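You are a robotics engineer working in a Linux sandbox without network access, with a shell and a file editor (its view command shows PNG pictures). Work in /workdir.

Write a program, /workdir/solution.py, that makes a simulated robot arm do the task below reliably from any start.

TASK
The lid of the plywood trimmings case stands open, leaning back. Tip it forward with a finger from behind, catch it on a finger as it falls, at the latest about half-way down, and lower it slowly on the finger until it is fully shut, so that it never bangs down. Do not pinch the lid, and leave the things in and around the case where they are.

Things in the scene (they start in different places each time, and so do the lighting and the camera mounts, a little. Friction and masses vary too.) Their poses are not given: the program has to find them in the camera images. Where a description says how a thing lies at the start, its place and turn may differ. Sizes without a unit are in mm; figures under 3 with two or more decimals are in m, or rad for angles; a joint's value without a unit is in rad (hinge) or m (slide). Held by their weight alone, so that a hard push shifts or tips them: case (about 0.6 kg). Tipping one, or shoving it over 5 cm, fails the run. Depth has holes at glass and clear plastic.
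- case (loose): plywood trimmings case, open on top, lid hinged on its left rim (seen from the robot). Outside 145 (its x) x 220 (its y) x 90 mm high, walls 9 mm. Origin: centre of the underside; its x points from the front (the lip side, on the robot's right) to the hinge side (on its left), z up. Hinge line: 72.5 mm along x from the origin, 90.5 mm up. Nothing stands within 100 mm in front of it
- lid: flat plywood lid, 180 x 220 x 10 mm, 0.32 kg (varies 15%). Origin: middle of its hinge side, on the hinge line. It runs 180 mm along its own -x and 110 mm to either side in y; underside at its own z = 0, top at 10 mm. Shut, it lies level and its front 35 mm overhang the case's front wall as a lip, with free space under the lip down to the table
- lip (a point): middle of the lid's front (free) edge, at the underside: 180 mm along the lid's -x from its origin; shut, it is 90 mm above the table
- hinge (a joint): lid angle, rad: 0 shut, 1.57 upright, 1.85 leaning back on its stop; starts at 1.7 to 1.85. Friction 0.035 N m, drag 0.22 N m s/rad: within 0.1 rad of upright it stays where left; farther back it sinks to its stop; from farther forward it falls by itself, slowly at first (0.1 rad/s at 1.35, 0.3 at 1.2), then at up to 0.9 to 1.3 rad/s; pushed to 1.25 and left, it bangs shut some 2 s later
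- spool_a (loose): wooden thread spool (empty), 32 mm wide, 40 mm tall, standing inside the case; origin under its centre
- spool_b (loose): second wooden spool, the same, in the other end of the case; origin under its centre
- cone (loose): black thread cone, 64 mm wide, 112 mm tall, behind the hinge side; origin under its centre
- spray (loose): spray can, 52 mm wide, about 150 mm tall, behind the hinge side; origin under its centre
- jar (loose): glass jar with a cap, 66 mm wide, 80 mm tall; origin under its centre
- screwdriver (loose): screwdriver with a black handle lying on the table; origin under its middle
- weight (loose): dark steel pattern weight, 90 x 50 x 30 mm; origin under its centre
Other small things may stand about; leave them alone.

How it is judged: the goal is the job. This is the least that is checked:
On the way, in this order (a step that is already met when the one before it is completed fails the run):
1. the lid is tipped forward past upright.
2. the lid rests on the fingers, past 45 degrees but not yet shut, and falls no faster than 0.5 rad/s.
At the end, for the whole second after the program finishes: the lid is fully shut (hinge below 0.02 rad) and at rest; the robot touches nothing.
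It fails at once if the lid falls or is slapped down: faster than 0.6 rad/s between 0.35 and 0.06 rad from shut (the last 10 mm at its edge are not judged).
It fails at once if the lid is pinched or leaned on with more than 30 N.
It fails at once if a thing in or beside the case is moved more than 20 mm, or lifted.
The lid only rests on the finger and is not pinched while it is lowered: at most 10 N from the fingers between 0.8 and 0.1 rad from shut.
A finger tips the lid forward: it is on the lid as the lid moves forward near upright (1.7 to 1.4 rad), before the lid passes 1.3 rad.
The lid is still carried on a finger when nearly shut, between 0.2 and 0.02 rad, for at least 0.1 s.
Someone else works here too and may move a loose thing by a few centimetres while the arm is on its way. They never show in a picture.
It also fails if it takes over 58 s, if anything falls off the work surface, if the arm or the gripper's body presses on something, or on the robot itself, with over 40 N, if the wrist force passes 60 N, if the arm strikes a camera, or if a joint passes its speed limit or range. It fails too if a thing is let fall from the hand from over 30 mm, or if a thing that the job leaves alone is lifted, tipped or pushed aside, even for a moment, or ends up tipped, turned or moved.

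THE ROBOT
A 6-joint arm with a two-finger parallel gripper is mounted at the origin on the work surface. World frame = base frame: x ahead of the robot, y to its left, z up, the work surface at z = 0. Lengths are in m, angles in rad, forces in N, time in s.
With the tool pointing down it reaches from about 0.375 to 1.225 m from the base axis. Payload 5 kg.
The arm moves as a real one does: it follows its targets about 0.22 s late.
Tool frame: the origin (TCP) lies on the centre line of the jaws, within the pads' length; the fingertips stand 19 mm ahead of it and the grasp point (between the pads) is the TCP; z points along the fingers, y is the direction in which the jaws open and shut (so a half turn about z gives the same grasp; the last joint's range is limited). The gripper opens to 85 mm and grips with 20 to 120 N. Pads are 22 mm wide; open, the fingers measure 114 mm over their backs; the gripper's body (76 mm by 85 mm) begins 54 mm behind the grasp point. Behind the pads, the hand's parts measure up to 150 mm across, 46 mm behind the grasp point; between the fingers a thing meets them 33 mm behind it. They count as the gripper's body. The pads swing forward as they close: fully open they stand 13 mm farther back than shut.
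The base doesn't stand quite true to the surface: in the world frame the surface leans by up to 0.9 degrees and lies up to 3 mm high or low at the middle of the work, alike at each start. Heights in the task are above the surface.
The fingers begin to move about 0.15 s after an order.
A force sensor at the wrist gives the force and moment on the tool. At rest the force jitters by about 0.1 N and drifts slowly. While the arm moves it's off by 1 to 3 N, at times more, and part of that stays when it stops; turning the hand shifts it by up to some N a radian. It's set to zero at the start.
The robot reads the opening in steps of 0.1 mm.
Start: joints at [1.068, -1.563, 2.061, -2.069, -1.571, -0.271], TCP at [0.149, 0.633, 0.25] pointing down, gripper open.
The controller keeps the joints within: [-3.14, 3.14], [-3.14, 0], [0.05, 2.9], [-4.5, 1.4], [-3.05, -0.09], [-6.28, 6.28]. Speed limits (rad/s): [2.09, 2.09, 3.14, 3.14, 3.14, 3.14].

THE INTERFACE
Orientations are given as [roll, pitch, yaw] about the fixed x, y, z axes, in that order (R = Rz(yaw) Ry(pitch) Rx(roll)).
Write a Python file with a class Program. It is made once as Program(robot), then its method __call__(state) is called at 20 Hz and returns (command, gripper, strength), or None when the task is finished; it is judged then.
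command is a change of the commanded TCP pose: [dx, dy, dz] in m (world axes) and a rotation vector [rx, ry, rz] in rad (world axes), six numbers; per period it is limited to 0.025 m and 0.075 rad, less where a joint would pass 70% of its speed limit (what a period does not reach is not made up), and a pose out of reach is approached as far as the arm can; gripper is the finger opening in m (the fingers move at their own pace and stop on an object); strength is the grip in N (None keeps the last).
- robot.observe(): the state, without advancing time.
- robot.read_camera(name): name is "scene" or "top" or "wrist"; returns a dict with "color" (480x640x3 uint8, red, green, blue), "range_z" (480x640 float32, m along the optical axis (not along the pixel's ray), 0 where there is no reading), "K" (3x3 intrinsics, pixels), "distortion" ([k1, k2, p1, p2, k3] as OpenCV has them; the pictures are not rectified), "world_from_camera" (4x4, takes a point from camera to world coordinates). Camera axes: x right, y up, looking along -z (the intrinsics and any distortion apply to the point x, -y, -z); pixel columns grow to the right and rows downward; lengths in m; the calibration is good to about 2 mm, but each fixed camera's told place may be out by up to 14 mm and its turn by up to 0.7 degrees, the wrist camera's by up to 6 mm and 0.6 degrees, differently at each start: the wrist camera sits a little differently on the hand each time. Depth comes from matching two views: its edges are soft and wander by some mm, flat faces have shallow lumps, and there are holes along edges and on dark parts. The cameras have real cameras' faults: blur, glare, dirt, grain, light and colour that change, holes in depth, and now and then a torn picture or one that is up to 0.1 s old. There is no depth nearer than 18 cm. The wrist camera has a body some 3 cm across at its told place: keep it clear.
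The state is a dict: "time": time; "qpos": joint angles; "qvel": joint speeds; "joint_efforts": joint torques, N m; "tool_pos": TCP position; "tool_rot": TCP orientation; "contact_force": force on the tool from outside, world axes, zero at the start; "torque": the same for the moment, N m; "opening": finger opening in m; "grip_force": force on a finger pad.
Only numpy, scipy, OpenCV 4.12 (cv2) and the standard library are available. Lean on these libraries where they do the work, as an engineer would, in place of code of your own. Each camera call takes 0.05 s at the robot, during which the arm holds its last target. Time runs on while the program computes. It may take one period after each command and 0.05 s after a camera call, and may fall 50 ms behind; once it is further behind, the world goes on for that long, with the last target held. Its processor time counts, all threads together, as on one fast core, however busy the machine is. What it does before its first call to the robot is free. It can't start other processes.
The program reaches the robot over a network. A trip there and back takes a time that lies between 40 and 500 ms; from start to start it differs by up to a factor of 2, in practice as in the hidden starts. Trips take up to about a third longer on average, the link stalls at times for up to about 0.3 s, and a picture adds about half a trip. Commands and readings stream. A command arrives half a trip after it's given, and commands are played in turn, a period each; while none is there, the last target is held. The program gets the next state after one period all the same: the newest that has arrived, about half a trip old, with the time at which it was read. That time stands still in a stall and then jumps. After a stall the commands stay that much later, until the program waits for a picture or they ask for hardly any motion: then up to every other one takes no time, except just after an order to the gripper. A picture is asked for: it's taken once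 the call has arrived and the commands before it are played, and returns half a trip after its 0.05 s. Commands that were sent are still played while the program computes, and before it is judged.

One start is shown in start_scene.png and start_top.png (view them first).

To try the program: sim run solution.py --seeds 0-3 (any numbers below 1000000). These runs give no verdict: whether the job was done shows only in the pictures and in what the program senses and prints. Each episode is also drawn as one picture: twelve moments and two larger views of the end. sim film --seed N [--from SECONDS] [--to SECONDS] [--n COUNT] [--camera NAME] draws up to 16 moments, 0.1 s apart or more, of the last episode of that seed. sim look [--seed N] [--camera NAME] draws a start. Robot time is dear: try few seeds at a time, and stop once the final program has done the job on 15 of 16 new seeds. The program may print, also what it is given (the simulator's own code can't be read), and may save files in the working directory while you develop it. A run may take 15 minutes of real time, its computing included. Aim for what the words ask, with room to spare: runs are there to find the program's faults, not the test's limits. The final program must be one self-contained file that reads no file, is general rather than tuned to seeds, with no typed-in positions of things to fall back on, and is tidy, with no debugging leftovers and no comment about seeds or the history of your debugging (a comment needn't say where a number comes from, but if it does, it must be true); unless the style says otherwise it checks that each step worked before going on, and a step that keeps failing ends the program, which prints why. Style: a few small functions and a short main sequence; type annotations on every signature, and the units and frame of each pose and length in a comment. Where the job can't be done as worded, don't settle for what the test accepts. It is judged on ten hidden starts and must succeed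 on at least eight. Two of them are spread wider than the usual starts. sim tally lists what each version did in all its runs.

View /workdir/start_scene.png

View /workdir/start_top.png

```bash
cd /workdir; ls -la; sim --help; sim run --help; sim look --help; sim film --help; nproc; python3 -c "import matplotlib; print(matplotlib.__version__)"
```

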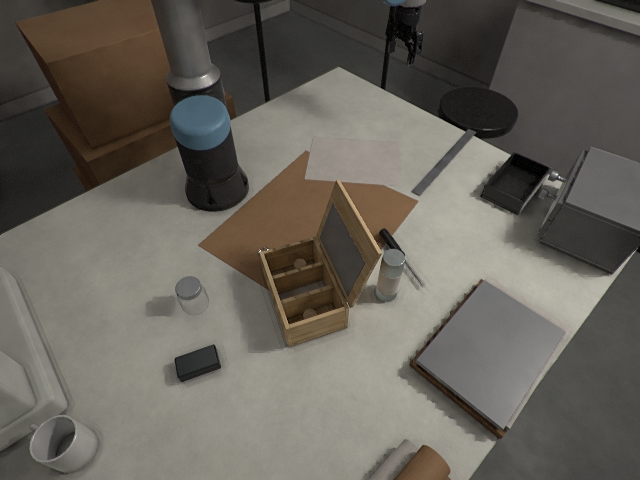

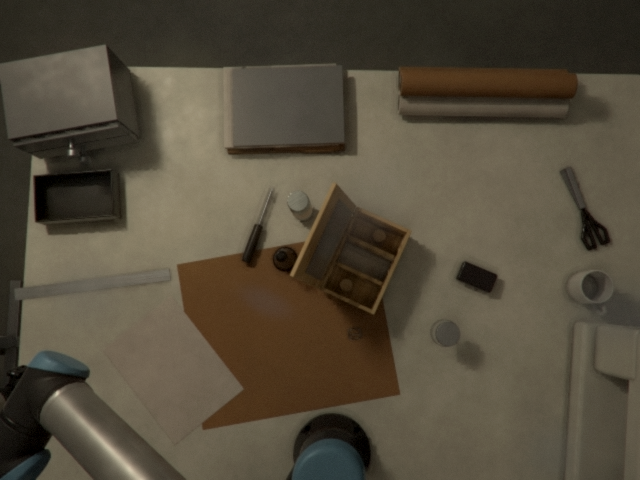

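```text
total 756
drwxr-xr-x  3 agent agent   4096 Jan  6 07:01 .
drwxr-xr-x 23 root  root    4096 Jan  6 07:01 ..
drwxr-xr-x  2 agent agent   4096 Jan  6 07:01 pics
-rw-r--r--  1 agent agent 381425 Jan  1  1970 start_scene.png
-rw-r--r--  1 agent agent 375509 Jan  1  1970 start_top.png
usage: sim [-h] {run,look,film,tally} ...

positional arguments:
  {run,look,film,tally}

options:
  -h, --help            show this help message and exit
usage: sim run [-h] [--seeds SEEDS] [--film] program

positional arguments:
  program

options:
  -h, --help     show this help message and exit
  --seeds SEEDS
  --film
usage: sim look [-h] [--seed SEED] [--camera CAMERA]

options:
  -h, --help       show this help message and exit
  --seed SEED
  --camera CAMERA
usage: sim film [-h] [--seed SEED] [--from START] [--to STOP] [--n N]
                [--camera CAMERA]

options:
  -h, --help       show this help message and exit
  --seed SEED
  --from START
  --to STOP
  --n N
  --camera CAMERA
4
Traceback (most recent call last):
  File "<string>", line 1, in <module>
    import matplotlib; print(matplotlib.__version__)
    ^^^^^^^^^^^^^^^^^
ModuleNotFoundError: No module named 'matplotlib'
```

```bash
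cd /workdir; for s in 1 2 3 4 5 6; do sim look --seed $s --camera top; done; sim look --seed 1 --camera wrist; ls pics; sim tally
```

```text
picture: /workdir/pics/look_1.png
picture: /workdir/pics/look_2.png
picture: /workdir/pics/look_3.png
picture: /workdir/pics/look_4.png
picture: /workdir/pics/look_5.png
picture: /workdir/pics/look_6.png
picture: /workdir/pics/look_7.png
look_1.png
look_2.png
look_3.png
look_4.png
look_5.png
look_6.png
look_7.png
no runs yet
```

```bash
cd /workdir; python3 -c "
import cv2,numpy as np
im=[cv2.imread(f'pics/look_{i}.png') for i in range(1,8)]
print([i.shape for i in im])
cv2.imwrite('m.png',np.vstack([np.hstack(im[:3]),np.hstack(im[3:6])]))"
```

View /workdir/m.png

View /workdir/pics/look_7.png

```text
[(480, 640, 3), (480, 640, 3), (480, 640, 3), (480, 640, 3), (480, 640, 3), (480, 640, 3), (480, 640, 3)]
```

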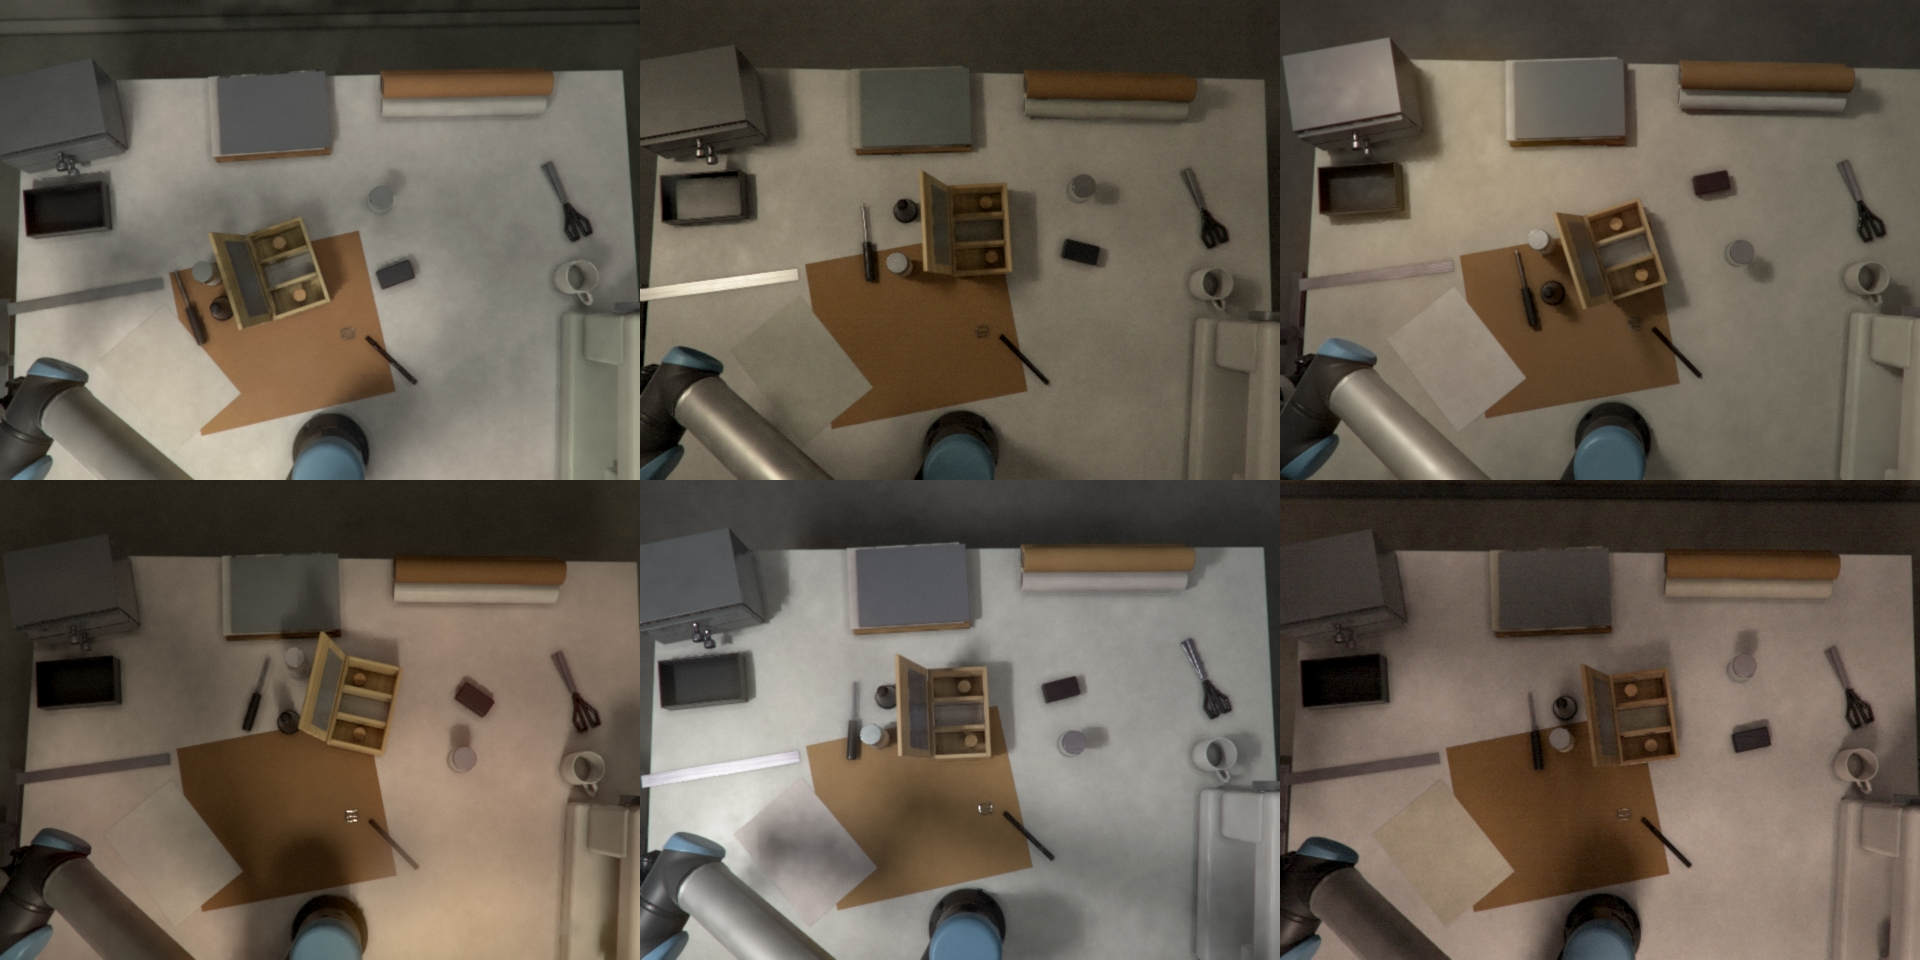

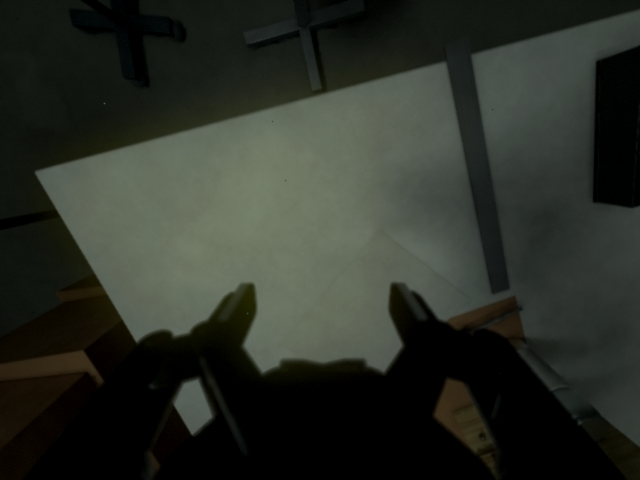

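```bash
mkdir -p /workdir/dev /workdir/data; cd /workdir; cat > dev/grab.py <<'E'
import numpy as np, pickle, time, os
from scipy.spatial.transform import Rotation as Ro
class Program:
    def __init__(s, robot):
        s.r=robot; s.g=s.main(); s.log=[]
    def __call__(s, st):
        s.st=st
        return next(s.g,None)
    def snap(s,n):
        c=s.r.read_camera(n); s.log.append((n,c,s.r.observe())); print(n,s.r.observe()['time'],np.round(c['world_from_camera'],3).tolist())
    def move(s,p,R,T):
        n=int(T*20); dp=p-s.p; dr=(R*s.R.inv()).as_rotvec()
        k=np.linspace(0,1,n+1); k=k*k*(3-2*k)
        for d in np.diff(k): yield np.r_[dp*d,dr*d],0.06,None
        s.p,s.R=p,R
        for _ in range(16): yield np.zeros(6),0.06,None
        print(s.st['time'],s.st['tool_pos']-p,(Ro.from_euler('xyz',s.st['tool_rot'])*R.inv()).as_rotvec(),s.st['qpos'],s.st['contact_force'],s.st['opening'])
    def main(s):
        print(s.st)
        s.p=np.array(s.st['tool_pos']); s.R=Ro.from_euler('xyz',s.st['tool_rot'])
        for n in('top','scene','wrist'): s.snap(n)
        print(s.log[0][1]['K'],s.log[0][1]['distortion'],s.log[2][1]['K'],s.log[2][1]['distortion'])
        print(s.R.as_matrix())
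        yield from s.move(s.p+[0,0,.15],s.R,1)
        D=Ro.from_matrix([[-1,0,0],[0,1,0],[0,0,-1]])
        if (D*s.R.inv()).magnitude()>1.6: D=Ro.from_euler('z',np.pi)*D
        yield from s.move(np.array([.55,.03,.38]),D,3)
        for n in('top','scene','wrist'): s.snap(n)
        pickle.dump(s.log,open(f'/workdir/data/g{time.time_ns()}_{os.getpid()}.pkl','wb'))
E
sim run dev/grab.py --seeds 1-2; ls data
```

```text
seed 1: ran (7.74 s)
  peaks (forces smoothed over 0.04 s; joint_speed as a share of its limit): {'wrist_N': 0.91, 'joint_speed': 0.37}
  printed:
    {'time': 0.0, 'qpos': array([ 1.06800352, -1.56329062,  2.06120359, -2.06881378, -1.57079436,
           -0.27099013]), 'qvel': array([-0.0002641 ,  0.00049126, -0.00205908,  0.00046354,  0.00168668,
            0.00168421]), 'joint_efforts': array([ 8.34618138e-01, -4.31005179e+01, -4.11735069e+01, -4.10235533e+00,
            3.37114016e-02,  1.65643340e-02]), 'tool_pos': array([0.14933138, 0.63263492, 0.25033969]), 'tool_rot': array([ 3.14156658e+00, -1.01195379e-04,  1.33899364e+00]), 'contact_force': array([0., 0., 0.]), 'torque': array([0.01245002, 0.00829953, 0.0046913 ]), 'grip_force': 0.0, 'opening': 0.085384}
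    top 0.1167 [[-0.02, 0.994, -0.111, 0.309], [-1.0, -0.021, -0.012, -0.024], [-0.015, 0.111, 0.994, 1.549], [0.0, 0.0, 0.0, 1.0]]
    scene 0.2583 [[0.706, -0.55, 0.446, 0.885], [0.708, 0.527, -0.471, -0.453], [0.023, 0.648, 0.761, 0.875], [0.0, 0.0, 0.0, 1.0]]
    wrist 0.3917 [[0.973, 0.219, 0.07, 0.163], [-0.23, 0.926, 0.3, 0.71], [0.001, -0.308, 0.952, 0.373], [0.0, 0.0, 0.0, 1.0]]
    [[605.06666667   0.         336.3       ]
     [  0.         605.06666667 253.76666667]
     [  0.           0.           1.        ]] [-0.0024  0.      0.      0.      0.    ] [[232.52718287   0.         322.22817133]
     [  0.         232.32948929 235.85453048]
     [  0.           0.           1.        ]] [0. 0. 0. 0. 0.]
    [[ 2.29732362e-01  9.73253841e-01  4.86239074e-05]
     [ 9.73253837e-01 -2.29732366e-01  9.24988835e-05]
     [ 1.01195379e-04  2.60734174e-05 -9.99999995e-01]]
    2.1917 [ 1.71613725e-05 -2.21270796e-07  1.78329914e-05] [ 5.05555280e-05 -3.01524023e-05 -4.19228556e-06] [ 1.06798022 -1.65552859  1.86818354 -1.78361459 -1.57079642 -0.27100923] [-0.05967082  0.11526685  0.0504129 ] 0.060008
    5.9917 [-5.62072015e-06  5.93121166e-06  3.17467497e-06] [ 8.22396561e-06  1.71212208e-05 -3.25351027e-06] [-0.26690102 -1.82634647  2.04370549 -1.78813666 -1.57079291 -0.26689777] [-5.98843732  0.26132245 -0.02367988] 0.060008
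    top 6.1333 [[-0.02, 0.994, -0.111, 0.309], [-1.0, -0.021, -0.012, -0.024], [-0.015, 0.111, 0.994, 1.549], [0.0, 0.0, 0.0, 1.0]]
    scene 6.275 [[0.706, -0.55, 0.446, 0.885], [0.708, 0.527, -0.471, -0.453], [0.023, 0.648, 0.761, 0.875], [0.0, 0.0, 0.0, 1.0]]
    wrist 6.4167 [[-0.0, 0.951, 0.308, 0.629], [-1.0, -0.0, 0.001, 0.034], [0.001, -0.308, 0.951, 0.503], [0.0, 0.0, 0.0, 1.0]]
seed 2: ran (7.65 s)
  peaks (forces smoothed over 0.04 s; joint_speed as a share of its limit): {'wrist_N': 0.92, 'joint_speed': 0.37}
  printed:
    {'time': 0.0, 'qpos': array([ 1.0680307 , -1.56328993,  2.06121658, -2.06879557, -1.57081633,
           -0.27097393]), 'qvel': array([-0.000515  , -0.00076491,  0.00093845,  0.0012732 ,  0.00071179,
           -0.00155073]), 'joint_efforts': array([ 8.30848357e-01, -4.31160996e+01, -4.11829465e+01, -4.10533287e+00,
            1.57818091e-02, -1.26301216e-02]), 'tool_pos': array([0.14931364, 0.63262564, 0.250329  ]), 'tool_rot': array([ 3.14155395e+00, -6.45820882e-05,  1.33900462e+00]), 'contact_force': array([0., 0., 0.]), 'torque': array([-0.00019112,  0.00180872,  0.00136394]), 'grip_force': 0.0, 'opening': 0.085384}
    top 0.1 [[0.011, 0.994, -0.111, 0.327], [-1.0, 0.012, 0.012, -0.011], [0.013, 0.111, 0.994, 1.565], [0.0, 0.0, 0.0, 1.0]]
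    scene 0.225 [[0.679, -0.579, 0.451, 0.894], [0.734, 0.533, -0.421, -0.418], [0.003, 0.617, 0.787, 0.896], [0.0, 0.0, 0.0, 1.0]]
    wrist 0.35 [[0.973, 0.219, 0.07, 0.163], [-0.23, 0.926, 0.3, 0.71], [0.001, -0.308, 0.952, 0.374], [0.0, 0.0, 0.0, 1.0]]
    [[605.06666667   0.         336.3       ]
     [  0.         605.06666667 253.76666667]
     [  0.           0.           1.        ]] [-0.0024  0.      0.      0.      0.    ] [[232.52718287   0.         322.22817133]
     [  0.         232.32948929 235.85453048]
     [  0.           0.           1.        ]] [0. 0. 0. 0. 0.]
    [[ 2.29721678e-01  9.73256363e-01  5.25036003e-05]
     [ 9.73256362e-01 -2.29721680e-01  5.39640684e-05]
     [ 6.45820882e-05  3.87027468e-05 -9.99999997e-01]]
    2.15 [ 3.66478358e-05  1.74818389e-05 -2.51486120e-05] [ 7.68204132e-06 -5.94924731e-06  1.40877422e-06] [ 1.06799353 -1.65545853  1.86819872 -1.7836187  -1.57081784 -0.27101251] [-0.09318736 -0.40289855 -0.37390741] 0.060008
    5.95 [5.09695866e-06 1.74015623e-05 3.07787992e-06] [ 2.52189423e-05 -2.50833925e-05 -8.94274249e-07] [-0.26688871 -1.82634536  2.04371265 -1.78818117 -1.57076539 -0.26688782] [-2.12238435 -0.72417386  0.06854992] 0.060008
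    top 6.075 [[0.011, 0.994, -0.111, 0.327], [-1.0, 0.012, 0.012, -0.011], [0.013, 0.111, 0.994, 1.565], [0.0, 0.0, 0.0, 1.0]]
    scene 6.2 [[0.679, -0.579, 0.451, 0.894], [0.734, 0.533, -0.421, -0.418], [0.003, 0.617, 0.787, 0.896], [0.0, 0.0, 0.0, 1.0]]
    wrist 6.325 [[-0.0, 0.951, 0.308, 0.629], [-1.0, -0.0, 0.001, 0.034], [0.001, -0.308, 0.951, 0.503], [0.0, 0.0, 0.0, 1.0]]
seed 1 drawn, picture: /workdir/pics/film_2_1.png
seed 2 drawn, picture: /workdir/pics/film_2_2.png
2 run
g1799219018057393731_1259.pkl
g1799219018615024900_1260.pkl
```

```bash
cd /workdir; cat > dev/v.py <<'E'
import pickle,glob,cv2,numpy as np
rows=[]
for f in sorted(glob.glob('data/g*.pkl')):
    L=pickle.load(open(f,'rb'))
    a=[];b=[]
    for i in (0,1,5):
        n,c,st=L[i]; d=c['range_z'];K=c['K'];T=c['world_from_camera']
        print(n,K,c['distortion'])
        v,u=np.mgrid[:480,:640]
        P=np.stack([(u-K[0,2])/K[0,0]*d,-(v-K[1,2])/K[1,1]*d,-d],-1)@T[:3,:3].T+T[:3,3]
        h=cv2.applyColorMap(np.clip((P[...,2]+.03)/.33*255,0,255).astype('u1'),cv2.COLORMAP_TURBO);h[d==0]=0
        a.append(c['color'][...,::-1]);b.append(h)
    rows+= [np.hstack(a),np.hstack(b)]
cv2.imwrite('m.png',np.vstack(rows))
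E
python3 dev/v.py
```

View /workdir/m.png

View /workdir/pics/film_2_1.png

```text
top [[605.06666667   0.         336.3       ]
 [  0.         605.06666667 253.76666667]
 [  0.           0.           1.        ]] [-0.0024  0.      0.      0.      0.    ]
scene [[413.16666667   0.         319.5       ]
 [  0.         413.16666667 239.5       ]
 [  0.           0.           1.        ]] [-0.  0.  0.  0.  0.]
wrist [[232.52718287   0.         322.22817133]
 [  0.         232.32948929 235.85453048]
 [  0.           0.           1.        ]] [0. 0. 0. 0. 0.]
top [[605.06666667   0.         336.3       ]
 [  0.         605.06666667 253.76666667]
 [  0.           0.           1.        ]] [-0.0024  0.      0.      0.      0.    ]
scene [[413.16666667   0.         319.5       ]
 [  0.         413.16666667 239.5       ]
 [  0.           0.           1.        ]] [-0.  0.  0.  0.  0.]
wrist [[232.52718287   0.         322.22817133]
 [  0.         232.32948929 235.85453048]
 [  0.           0.           1.        ]] [0. 0. 0. 0. 0.]
```

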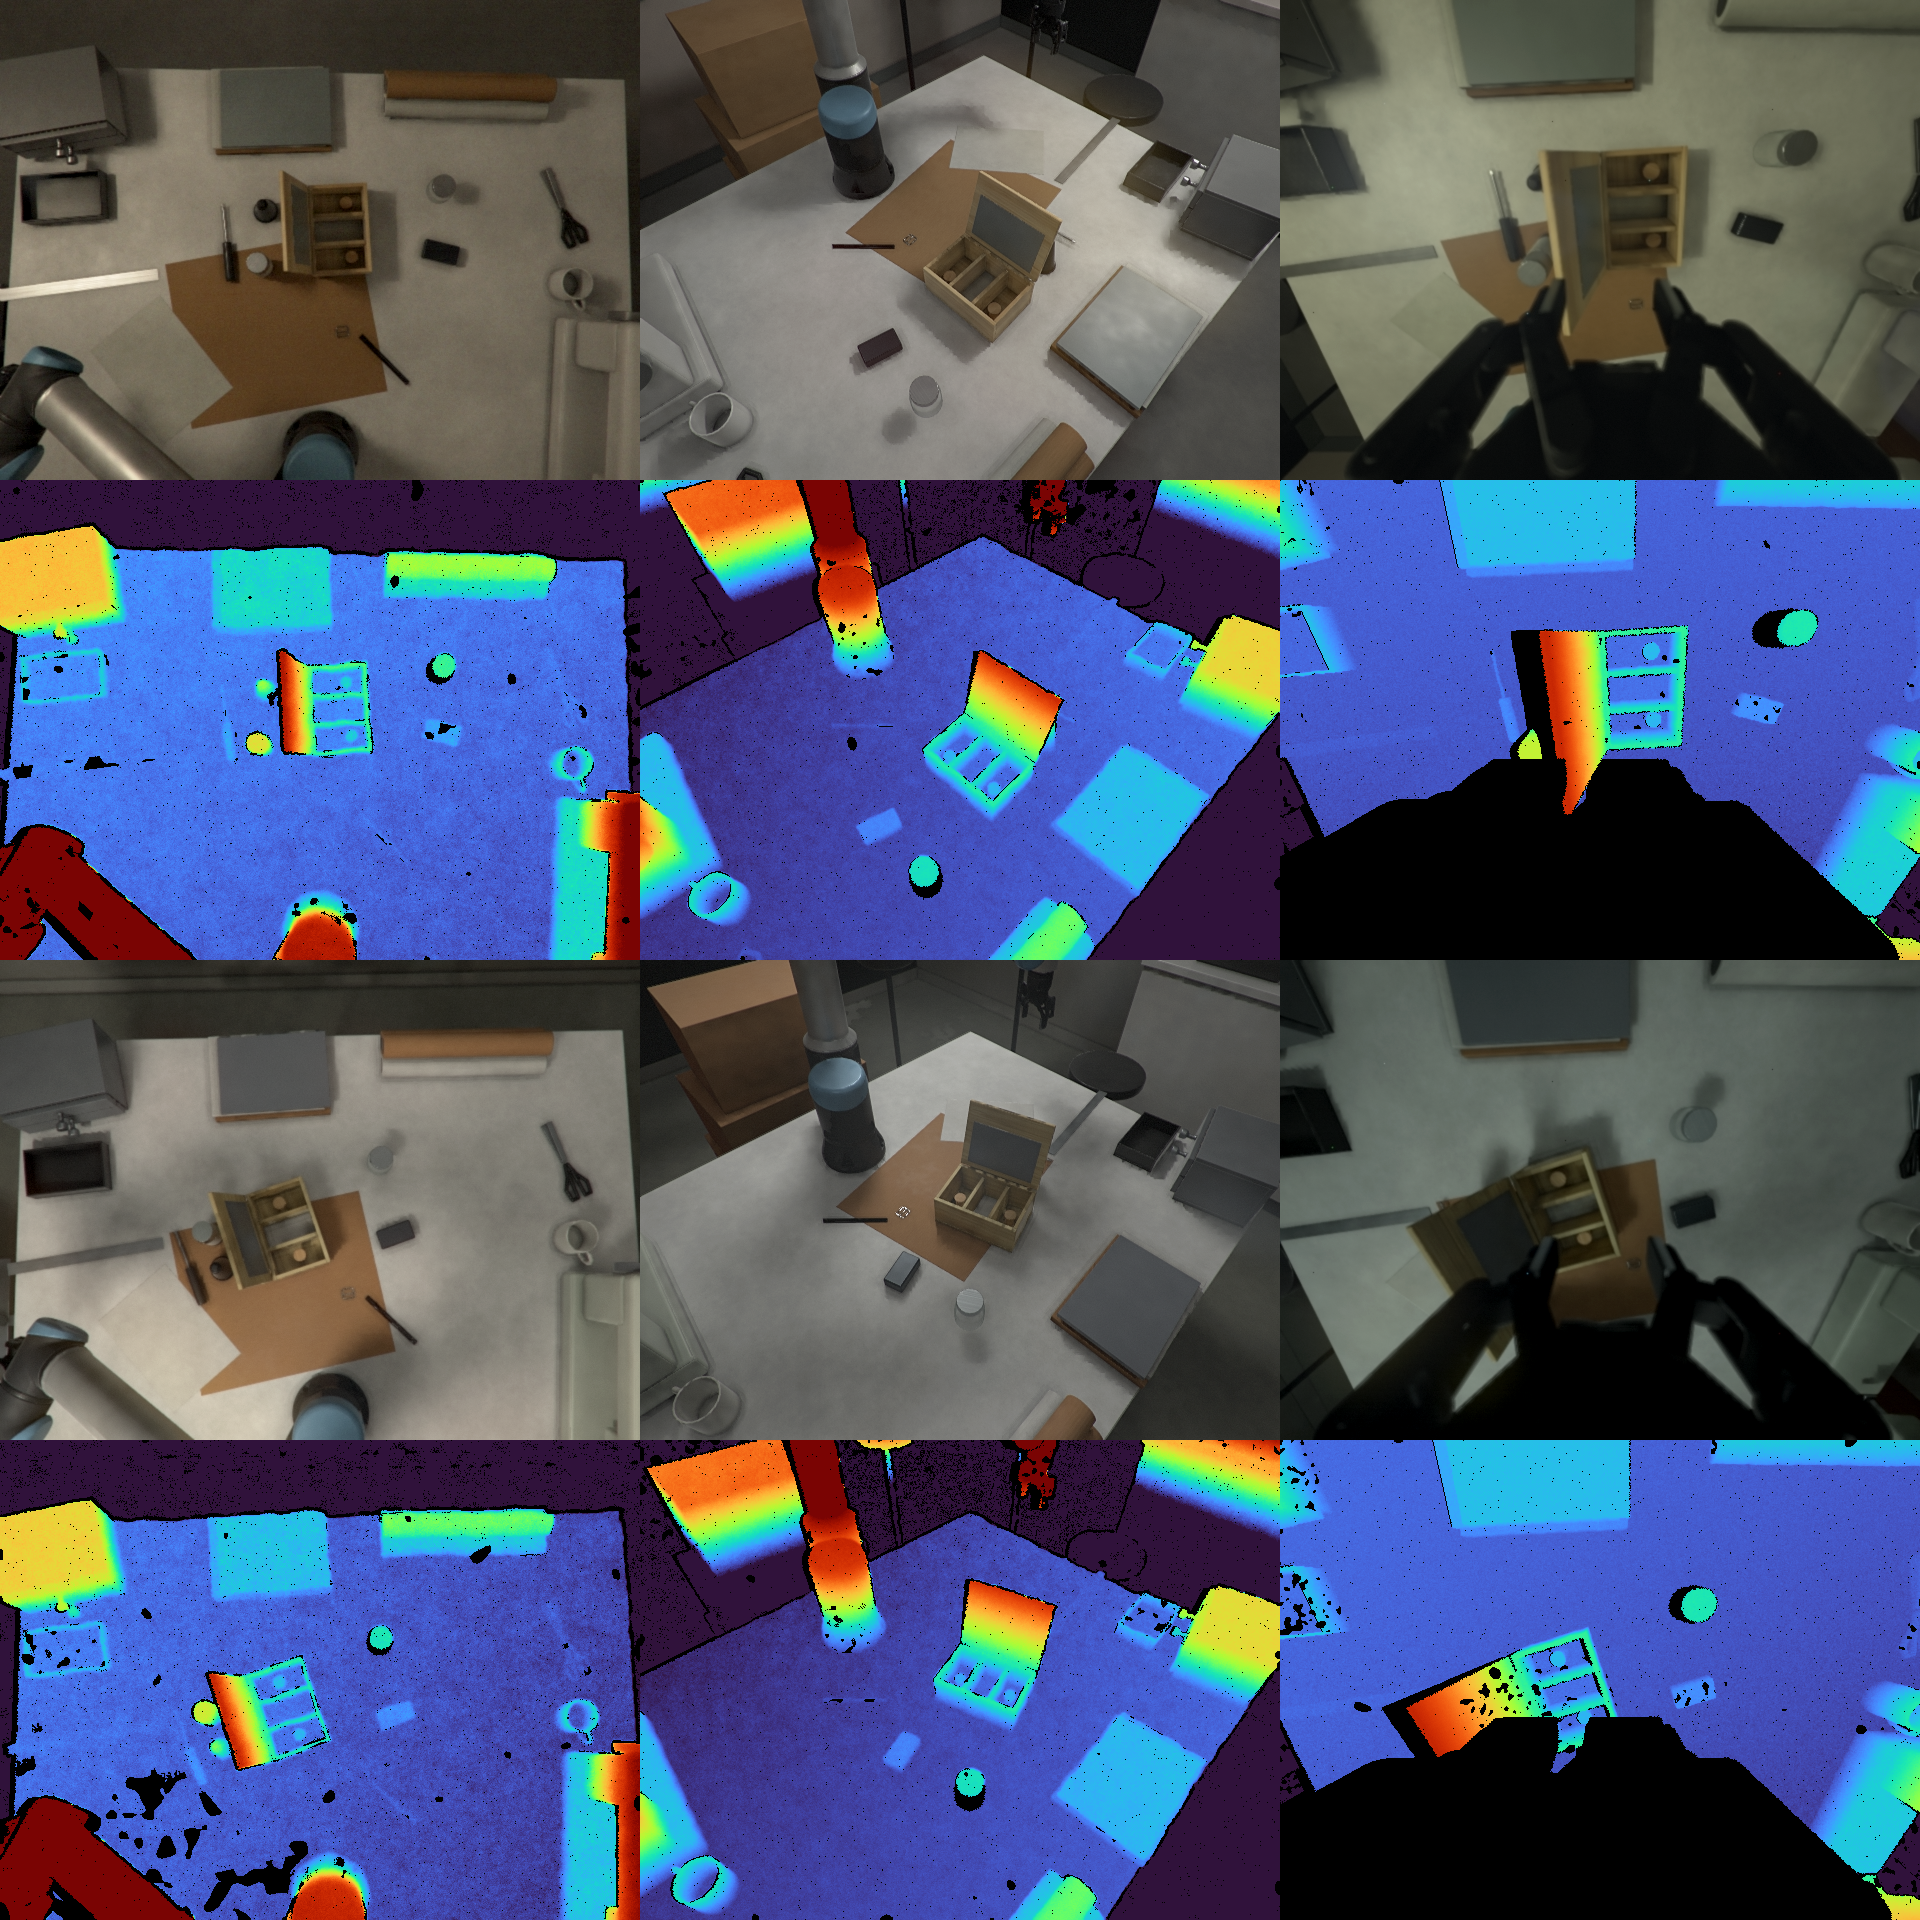

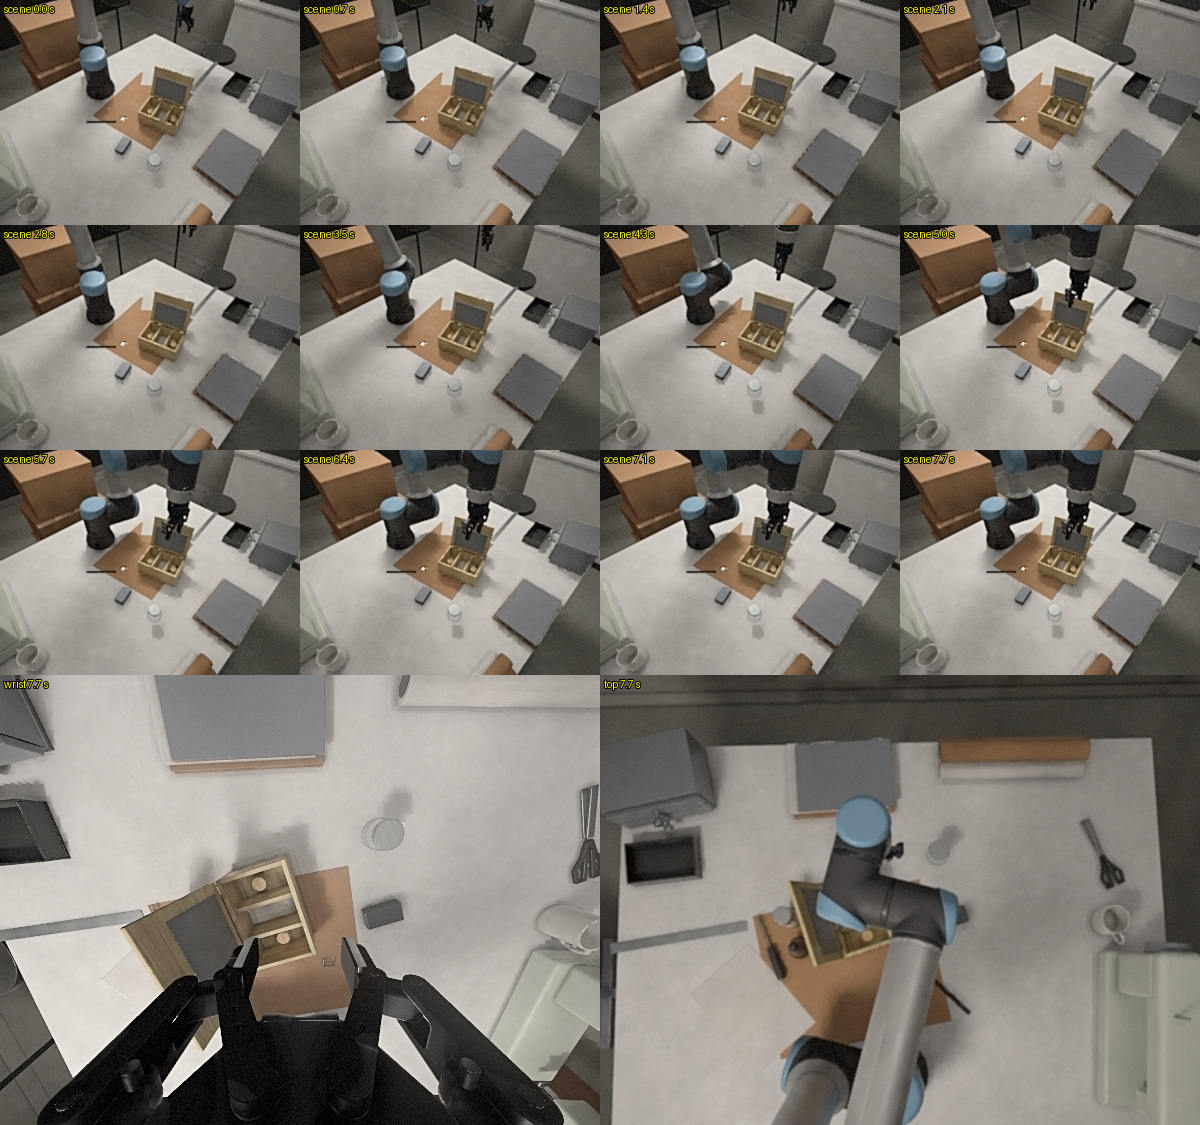

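```bash
cd /workdir; cat > solution.py <<'E'
"""Shut the lid of the trimmings case gently.

The half-open jaws straddle the lid's free edge and swing about the hinge line.
The rear finger tips the lid, the lid falls across the gap on to the front finger,
and that finger carries it down and then slips out from under the lip.

Lengths are in m, angles in rad, times in s. Poses are 4x4 matrices.
Case frame: origin under the case's centre, x towards the hinge, z up.
Lid frame: origin on the hinge line, the lid runs along -x, underside at z = 0.
Surface frame: the world frame, levelled on the table as one picture shows it.
"""
from dataclasses import dataclass
from typing import Any, Callable, Generator, Optional

import cv2
import numpy as np
from scipy import ndimage
from scipy.optimize import least_squares
from scipy.spatial import cKDTree
from scipy.spatial.transform import Rotation

Command = tuple[np.ndarray, float, None]
Motion = Generator[Command, None, None]

# The case and its lid (m).
CASE_HALF_X, CASE_HALF_Y, CASE_HEIGHT, WALL = 0.0725, 0.110, 0.090, 0.009
LID_LENGTH, LID_THICKNESS = 0.180, 0.010
HINGE = np.array([CASE_HALF_X, 0.0, 0.0905])  # case frame
# Boxes as (lowest corner, highest corner): walls in the case frame, lid in the lid frame.
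WALL_BOXES = np.array([
    [[-CASE_HALF_X, -CASE_HALF_Y, 0], [WALL - CASE_HALF_X, CASE_HALF_Y, CASE_HEIGHT]],
    [[CASE_HALF_X - WALL, -CASE_HALF_Y, 0], [CASE_HALF_X, CASE_HALF_Y, CASE_HEIGHT]],
    [[-CASE_HALF_X, -CASE_HALF_Y, 0], [CASE_HALF_X, WALL - CASE_HALF_Y, CASE_HEIGHT]],
    [[-CASE_HALF_X, CASE_HALF_Y - WALL, 0], [CASE_HALF_X, CASE_HALF_Y, CASE_HEIGHT]]])
LID_BOX = np.array([[-LID_LENGTH, -CASE_HALF_Y, 0], [0, CASE_HALF_Y, LID_THICKNESS]])
LID_BAND = (0.170, 0.225)  # m above the table: over the clutter, under the open lid's edge

# The hand.
PERIOD = 0.05  # s
OPENING = 0.060  # m, never changed: the lid always has 50 mm of play
SEAT = np.array([0.0, OPENING / 2, -0.005])  # m, tool frame: where the lip rests on the front pad
MAX_TILT = np.radians(55)  # from vertical; keeps the hand high and the wrist off its singularity
SURVEY_HEIGHT = 0.37  # m, TCP above the table while travelling and looking
STANDOFF = 0.055  # m, back along the fingers: clear of the lid's edge
FORCE_LIMIT = 20.0  # N, change in the wrist force during one motion

# A swing angle is the lid angle at which the lid would rest on the front finger (rad).
HALF_JAW = float(np.arcsin(OPENING / 2 / LID_LENGTH))  # half the opening, seen from the hinge
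PLAY = 2 * HALF_JAW - LID_THICKNESS / LID_LENGTH  # lid on the rear finger: swing angle + PLAY
UPRIGHT = 1.53  # lid angle at which it stays where it is left
FALLING = 1.27  # lid angle from which it falls by itself
CARRIED = 0.45  # lid angle at which the cameras see its top face past the hand
RELEASED = -0.08  # swing angle with the finger 14 mm below the shut lip
SWING_SPEED = 0.15  # rad/s, mean


class StepFailed(Exception):
    """A step did not have its effect; the message says why."""


@dataclass
class View:
    """One depth picture."""
    points: np.ndarray  # N x 3, m, surface frame; only what stands on the table
    eye: np.ndarray  # camera position, m, surface frame
    surface: np.ndarray  # world from surface


@dataclass
class Case:
    """The case as one camera sees it."""
    pose: np.ndarray  # world from case
    lid_angle: float  # rad


# ---------------------------------------------------------------- geometry

def make_pose(position: Any, rotation_vector: Any = (0.0, 0.0, 0.0)) -> np.ndarray:
    """Pose from a position (m) and a rotation vector (rad), both in the parent frame."""
    pose = np.eye(4)
    pose[:3, :3] = Rotation.from_rotvec(rotation_vector).as_matrix()
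    pose[:3, 3] = position
    return pose


def to_parent(pose: np.ndarray, points: np.ndarray) -> np.ndarray:
    """Points (m) from the pose's own frame to its parent frame."""
    return points @ pose[:3, :3].T + pose[:3, 3]


def to_local(pose: np.ndarray, points: np.ndarray) -> np.ndarray:
    """Points (m) from the pose's parent frame to its own frame."""
    return (points - pose[:3, 3]) @ pose[:3, :3]


def difference(start: np.ndarray, end: np.ndarray) -> np.ndarray:
    """Shift (m) and rotation vector (rad) from one pose to another, in the parent's axes."""
    turn = Rotation.from_matrix(end[:3, :3] @ start[:3, :3].T).as_rotvec()
    return np.r_[end[:3, 3] - start[:3, 3], turn]


def is_near(first: np.ndarray, second: np.ndarray, distance: float, angle: float) -> bool:
    """Whether two poses in one frame agree within a distance (m) and an angle (rad)."""
    gap = difference(first, second)
    return bool(np.linalg.norm(gap[:3]) < distance and np.linalg.norm(gap[3:]) < angle)


def lid_pose(angle: float) -> np.ndarray:
    """Case from lid, at a lid angle (rad)."""
    return make_pose(HINGE, (0, angle, 0))


def hand_rotation(tilt: float) -> np.ndarray:
    """Case from tool, rotation only: tool y to the case's front, hand leaning that way (rad)."""
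    return make_pose((0, 0, 0), (0, -tilt, 0)) @ make_pose((0, 0, 0), np.pi / np.sqrt(2) * np.array([1, -1, 0]))


def swing_pose(case: Case, swing: float, standoff: float = 0.0) -> np.ndarray:
    """World from tool at a swing angle (rad), drawn back along the fingers by standoff (m)."""
    lip = to_parent(lid_pose(swing), np.array([-LID_LENGTH, 0, 0]))
    tilt = min(np.pi / 2 - swing - HALF_JAW, MAX_TILT)  # the fingers point at the hinge up to MAX_TILT
    return case.pose @ make_pose(lip) @ hand_rotation(tilt) @ make_pose(-SEAT - [0, 0, standoff])


def survey_pose(case: Case) -> np.ndarray:
    """World from tool, pointing down over the case with the wrist camera seeing all of it."""
    return case.pose @ make_pose((0, 0, SURVEY_HEIGHT)) @ hand_rotation(0.0)


# -------------------------------------------------------------- perception

def thin_out(points: np.ndarray, count: int) -> np.ndarray:
    """At most count of the points, evenly picked."""
    return points[np.linspace(0, len(points) - 1, min(count, len(points))).astype(int)]


def fit_surface(points: np.ndarray) -> np.ndarray:
    """World from surface, from points (m, world frame) that are mostly table."""
    low = thin_out(points[np.abs(points[:, 2]) < 0.04], 2000)
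    if len(low) < 500:
        raise StepFailed("the table is not in the depth picture")
    design = np.c_[low[:, :2], np.ones(len(low))]
    slope_x, slope_y, height = least_squares(
        lambda plane: design @ plane - low[:, 2], [0, 0, np.median(low[:, 2])],
        loss="cauchy", f_scale=0.003).x
    return make_pose((0, 0, height), (slope_y, -slope_x, 0))


def take_view(robot: Any, camera: str) -> View:
    """Take a depth picture and keep what stands on the table, up to the open lid's height."""
    picture = robot.read_camera(camera)
    rows, columns = np.nonzero(picture["range_z"] > 0)
    if len(rows) == 0:
        raise StepFailed(f"the {camera} camera gives no depth")
    pixels = np.c_[columns, rows].astype(np.float32)[:, None]
    rays = cv2.undistortPoints(pixels, np.asarray(picture["K"]), np.asarray(picture["distortion"]))[:, 0]
    in_camera = np.c_[rays[:, 0], -rays[:, 1], -np.ones(len(rays))] * picture["range_z"][rows, columns, None]
    camera_pose = np.asarray(picture["world_from_camera"])
    points = to_parent(camera_pose, in_camera)
    points = points[np.hypot(points[:, 0], points[:, 1]) < 1.1]  # m from the base: the working area
    surface = fit_surface(points)
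    points = to_local(surface, points)
    standing = (points[:, 2] > 0.025) & (points[:, 2] < 0.29)
    return View(points[standing], to_local(surface, camera_pose[:3, 3]), surface)


def box_distance(points: np.ndarray, eye: np.ndarray, box: np.ndarray) -> np.ndarray:
    """Distance (m) of each point to the box's faces that the eye sees; all in the box's frame."""
    outside = (points - np.clip(points, *box)) ** 2
    total = outside.sum(axis=1)
    nearest = np.ones(len(points))
    for axis, face in enumerate(np.clip(eye, *box)):
        if face != eye[axis]:
            nearest = np.minimum(nearest, total - outside[:, axis] + (points[:, axis] - face) ** 2)
    return np.sqrt(np.maximum(nearest, 0))


def model_distance(model: np.ndarray, points: np.ndarray, eye: np.ndarray) -> np.ndarray:
    """Distance (m) of points to the case at model = (x, y, yaw, lid angle); surface frame."""
    case = make_pose((*model[:2], 0), (0, 0, model[2]))
    lid = case @ lid_pose(model[3])
    in_case, eye_in_case = to_local(case, points), to_local(case, eye)
    distances = [box_distance(in_case, eye_in_case, box) for box in WALL_BOXES]
    distances.append(box_distance(to_local(lid, points), to_local(lid, eye), LID_BOX))
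    return np.min(distances, axis=0)


def fit_case(view: View, model: np.ndarray) -> Case:
    """Refine a guess model = (x, y, yaw, lid angle), surface frame, coarse to fine."""
    for scale in (0.006, 0.002):  # m
        near = view.points[np.linalg.norm(view.points[:, :2] - model[:2], axis=1) < 0.22]
        near = thin_out(near, 4000)
        near = thin_out(near[model_distance(model, near, view.eye) < 4 * scale], 1500)
        if len(near) > 100:
            model = least_squares(model_distance, model, args=(near, view.eye), loss="cauchy",
                                  f_scale=scale, x_scale=(1, 1, 10, 10), max_nfev=25).x
    return Case(view.surface @ make_pose((*model[:2], 0), (0, 0, model[2])), float(model[3]))


def seen_share(view: View, pose: np.ndarray, samples: np.ndarray) -> np.ndarray:
    """Share of samples (... x N x 3, m, in the frame of a world pose) with depth points close by."""
    in_surface = to_local(view.surface, to_parent(pose, samples))
    distances, _ = cKDTree(view.points, balanced_tree=False).query(in_surface, distance_upper_bound=0.009)
    return np.isfinite(distances).mean(axis=-1)


def lid_samples(angle: float) -> np.ndarray:
    """A grid (m, case frame) through the outer part of the lid at a lid angle (rad)."""
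    grid = np.mgrid[-0.17:-0.06:8j, -0.1:0.1:12j].reshape(2, -1).T
    return to_parent(lid_pose(angle), np.c_[grid, np.full(len(grid), LID_THICKNESS / 2)])


def case_support(view: View, case: Case) -> float:
    """How well the picture bears the case out, 0 to 1: both its lid and its front rim must show."""
    rim = np.linspace((WALL / 2 - CASE_HALF_X, -0.1, CASE_HEIGHT), (WALL / 2 - CASE_HALF_X, 0.1, CASE_HEIGHT), 96)
    return float(seen_share(view, case.pose, np.stack([lid_samples(case.lid_angle), rim])).min())


def guess_cases(view: View) -> list[np.ndarray]:
    """A model (x, y, yaw, lid angle), surface frame, for each upright board as wide as the lid."""
    band = view.points[(view.points[:, 2] > LID_BAND[0]) & (view.points[:, 2] < LID_BAND[1])]
    cells = np.floor((band[:, :2] + 1.2) / 0.01).astype(int)
    occupied = np.zeros((240, 240), bool)
    occupied[tuple(cells.T)] = True
    labels = ndimage.label(ndimage.binary_dilation(occupied), np.ones((3, 3)))[0][tuple(cells.T)]
    guesses = []
    for label in np.flatnonzero(np.bincount(labels) > 50):
        board = band[labels == label]
        along = np.linalg.eigh(np.cov(board[:, :2].T))[1][:, 1]
        back = np.array([-along[1], along[0]]) * np.sign(along[0])  # the hinge is on the robot's left
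        ends = np.percentile(board[:, :2] @ along, (1, 99))
        if not 0.16 < ends[1] - ends[0] < 0.28:
            continue
        lean, hinge = np.polyfit(board[:, 2] - HINGE[2], board[:, :2] @ back, 1)
        centre = ends.mean() * along + (hinge - HINGE[0]) * back
        guesses.append(np.r_[centre, np.arctan2(back[1], back[0]), np.pi / 2 + np.arctan(lean)])
    return guesses


def find_case(robot: Any, camera: str) -> Case:
    """Find the open case with one camera, in up to three pictures."""
    for _ in range(3):
        view = take_view(robot, camera)
        cases = [fit_case(view, guess) for guess in guess_cases(view)]
        supports = [case_support(view, case) for case in cases]
        if max(supports, default=0.0) > 0.5:
            return cases[int(np.argmax(supports))]
    raise StepFailed(f"the {camera} camera does not show the open case")
E
cat > dev/t.py <<'E'
import sys,pickle,glob,time,numpy as np
sys.path.insert(0,'.')
import solution as S
np.set_printoptions(precision=4,suppress=True)
class R:
    def __init__(s,c):s.c=c
    def read_camera(s,n):return s.c
for f in sorted(glob.glob(sys.argv[1])):
    L=pickle.load(open(f,'rb')); print(f)
    for n,c,st in L:
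        t=time.process_time()
        v=S.take_view(R(c),n); t1=time.process_time()
        for g in S.guess_cases(v):
            k=S.fit_case(v,g)
            print(n,g,k.pose[:3,3],np.arctan2(k.pose[1,0],k.pose[0,0]).round(4),round(k.lid_angle,3),k.pose[:2,2],'sup',round(S.case_support(v,k),2),round(t1-t,2),round(time.process_time()-t1,2))
E
python3 dev/t.py 'data/g*'
cat > dev/ik.py <<'E'
import sys;sys.path.insert(0,'.')
import numpy as np, solution as S
from scipy.optimize import least_squares
np.set_printoptions(precision=2,suppress=True)
d=[.1807,0,0,.17415,.11985,.11655];a=[0,-.6127,-.57155,0,0,0];al=[np.pi/2,0,0,np.pi/2,-np.pi/2,0]
def fk0(q):
    T=S.make_pose((0,0,0),(0,0,np.pi))
    for i in range(6): T=T@S.make_pose((0,0,d[i]),(0,0,q[i]))@S.make_pose((a[i],0,0),(al[i],0,0))
    return T
q0=np.array([-0.26690102,-1.82634647,2.04370549,-1.78813666,-1.57079291,-0.26689777])
X=np.linalg.inv(fk0(q0))@S.make_pose((.55,.03,.38),(np.pi,0,0));print(X)
print((fk0([1.068,-1.563,2.061,-2.069,-1.571,-.271])@X)[:3,3])
for x in(.42,.55,.75):
 for y in(-.15,.15):
  for yaw in(-.7,0,.7):
    c=S.Case(S.make_pose((x,y,0),(0,0,np.pi/2+yaw)),1.85);q=q0;Q=[]
    for P in [S.survey_pose(c),S.swing_pose(c,1.71,.055)]+[S.swing_pose(c,s) for s in np.linspace(1.71,-.08,19)]+[S.swing_pose(c,-.08,.055)]:
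        q=least_squares(lambda q:S.difference(fk0(q)@X,P),q).x;Q.append(q)
    Q=np.array(Q);print(x,y,yaw,Q.min(0),Q.max(0),np.abs(np.diff(Q[2:-1],axis=0)).max().round(2))
E
python3 dev/ik.py
```

```text
data/g1799219018057393731_1259.pkl
top [0.0039 0.0127 0.3943 1.4329] [0.0021 0.0353 0.0067] 0.3277 1.389 [-0.019  -0.0098] sup 0.0 0.16 0.38
top [ 0.2531 -0.6862  1.497   1.5422] [ 0.2439 -0.69    0.0042] 1.4982 1.511 [-0.019  -0.0098] sup 0.0 0.16 0.48
top [ 0.5564 -0.0384  1.64    1.8716] [ 0.5585 -0.0364  0.0166] 1.637 1.859 [-0.019  -0.0098] sup 0.98 0.16 0.52
scene [ 0.54   -0.0272  1.6455  1.8629] [ 0.5372 -0.0261 -0.0002] 1.6394 1.853 [-0.0133 -0.017 ] sup 1.0 0.13 0.19
top [ 0.2519 -0.6884  1.5227  1.5479] [ 0.2376 -0.6928  0.004 ] 1.5016 1.528 [-0.0186 -0.0099] sup 0.0 0.19 0.42
scene [ 0.54   -0.0259  1.6444  1.857 ] [ 0.5375 -0.0258 -0.0001] 1.6406 1.854 [-0.0128 -0.0173] sup 1.0 0.1 0.18
wrist [ 0.5435 -0.0428  1.6335  1.8671] [ 0.5407 -0.041   0.0028] 1.6316 1.853 [-0.015  -0.0019] sup 1.0 0.14 0.15
data/g1799219018615024900_1260.pkl
top [-0.009   0.0283  0.0558  1.4198] [-0.0098  0.0383 -0.001 ] 0.045 1.387 [-0.01   -0.0162] sup 0.0 0.19 0.23
top [0.4419 0.1164 1.8945 1.836 ] [0.4433 0.115  0.0048] 1.8934 1.846 [-0.01   -0.0162] sup 0.65 0.19 0.41
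scene [-0.6929  0.6934  2.4385  0.7576] [-0.7115  0.6752 -0.0146] 2.4567 0.713 [-0.0155 -0.0115] sup 0.0 0.09 0.22
scene [0.4592 0.093  1.8852 1.8551] [ 0.4575  0.0935 -0.0032] 1.8828 1.851 [-0.0155 -0.0115] sup 1.0 0.09 0.38
top [0.4453 0.1145 1.9063 1.8544] [0.4463 0.1158 0.0048] 1.8922 1.846 [-0.0094 -0.0164] sup 0.0 0.17 0.19
[[-0.    1.    0.    0.  ]
 [-1.   -0.   -0.    0.  ]
 [-0.   -0.    1.    0.15]
 [ 0.    0.    0.    1.  ]]
[0.15 0.63 0.25]
0.42 -0.15 -0.7 [-1.52 -2.03  2.12 -1.98 -1.85 -1.08] [-0.28 -1.6   2.53 -1.49 -0.91  0.44] 0.12
0.42 -0.15 0 [-1.14 -2.04  2.1  -2.09 -1.87 -1.31] [-0.25 -1.33  2.42 -1.34 -1.19 -0.26] 0.1
0.42 -0.15 0.7 [-0.8  -2.44  1.85 -2.09 -1.65 -1.53] [-0.6  -1.17  2.6  -1.24 -1.51 -1.32] 0.09
0.42 0.15 -0.7 [-1.42 -2.48  1.97 -2.13 -1.75 -1.  ] [ 0.24 -1.61  2.89 -1.17 -0.72  0.97] 0.24
0.42 0.15 0 [-0.83 -2.03  2.13 -1.98 -1.85 -1.09] [ 0.41 -1.6   2.52 -1.49 -0.91  0.43] 0.12
0.42 0.15 0.7 [-0.45 -2.04  2.09 -2.09 -1.87 -1.32] [ 0.44 -1.33  2.43 -1.33 -1.2  -0.28] 0.1
0.55 -0.15 -0.7 [-1.25 -1.79  1.91 -2.07 -1.85 -0.82] [-0.22 -1.46  2.43 -1.77 -0.74  0.5 ] 0.12
0.55 -0.15 0 [-0.98 -1.79  1.93 -2.16 -1.87 -1.2 ] [-0.19 -1.21  2.24 -1.37 -1.06 -0.2 ] 0.1
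0.55 -0.15 0.7 [-0.69 -2.06  1.61 -2.33 -1.71 -1.47] [-0.39 -1.02  2.46 -1.17 -1.41 -1.11] 0.11
0.55 0.15 -0.7 [-0.88 -1.89  1.77 -2.72 -1.76 -0.31] [ 0.2  -1.41  2.79 -1.67 -0.61  0.93] 0.11
0.55 0.15 0 [-0.65 -1.79  1.97 -2.04 -1.86 -0.93] [ 0.33 -1.39  2.32 -1.65 -0.81  0.35] 0.11
0.55 0.15 0.7 [-0.38 -1.83  1.84 -2.21 -1.86 -1.27] [ 0.32 -1.15  2.3  -1.3  -1.14 -0.39] 0.1
0.75 -0.15 -0.7 [-0.94 -1.45  1.52 -2.31 -1.84 -0.4 ] [-0.17 -1.2   2.19 -1.72 -0.63  0.55] 0.1
0.75 -0.15 0 [-0.78 -1.45  1.6  -2.13 -1.87 -1.05] [-0.14 -1.    1.89 -1.36 -0.92 -0.14] 0.1
0.75 -0.15 0.7 [-0.57 -1.64  1.14 -2.4  -1.75 -1.39] [-0.26 -0.75  2.15 -1.02 -1.31 -0.98] 0.12
0.75 0.15 -0.7 [-0.55 -1.47  1.38 -3.11 -1.77  0.25] [ 0.16 -1.12  2.46 -1.58 -0.63  0.88] 0.11
0.75 0.15 0 [-0.49 -1.45  1.65 -2.03 -1.87 -0.75] [ 0.25 -1.14  1.97 -1.73 -0.72  0.26] 0.1
0.75 0.15 0.7 [-0.3  -1.52  1.38 -2.26 -1.84 -1.22] [ 0.23 -0.88  2.02 -1.18 -1.08 -0.49] 0.1
```

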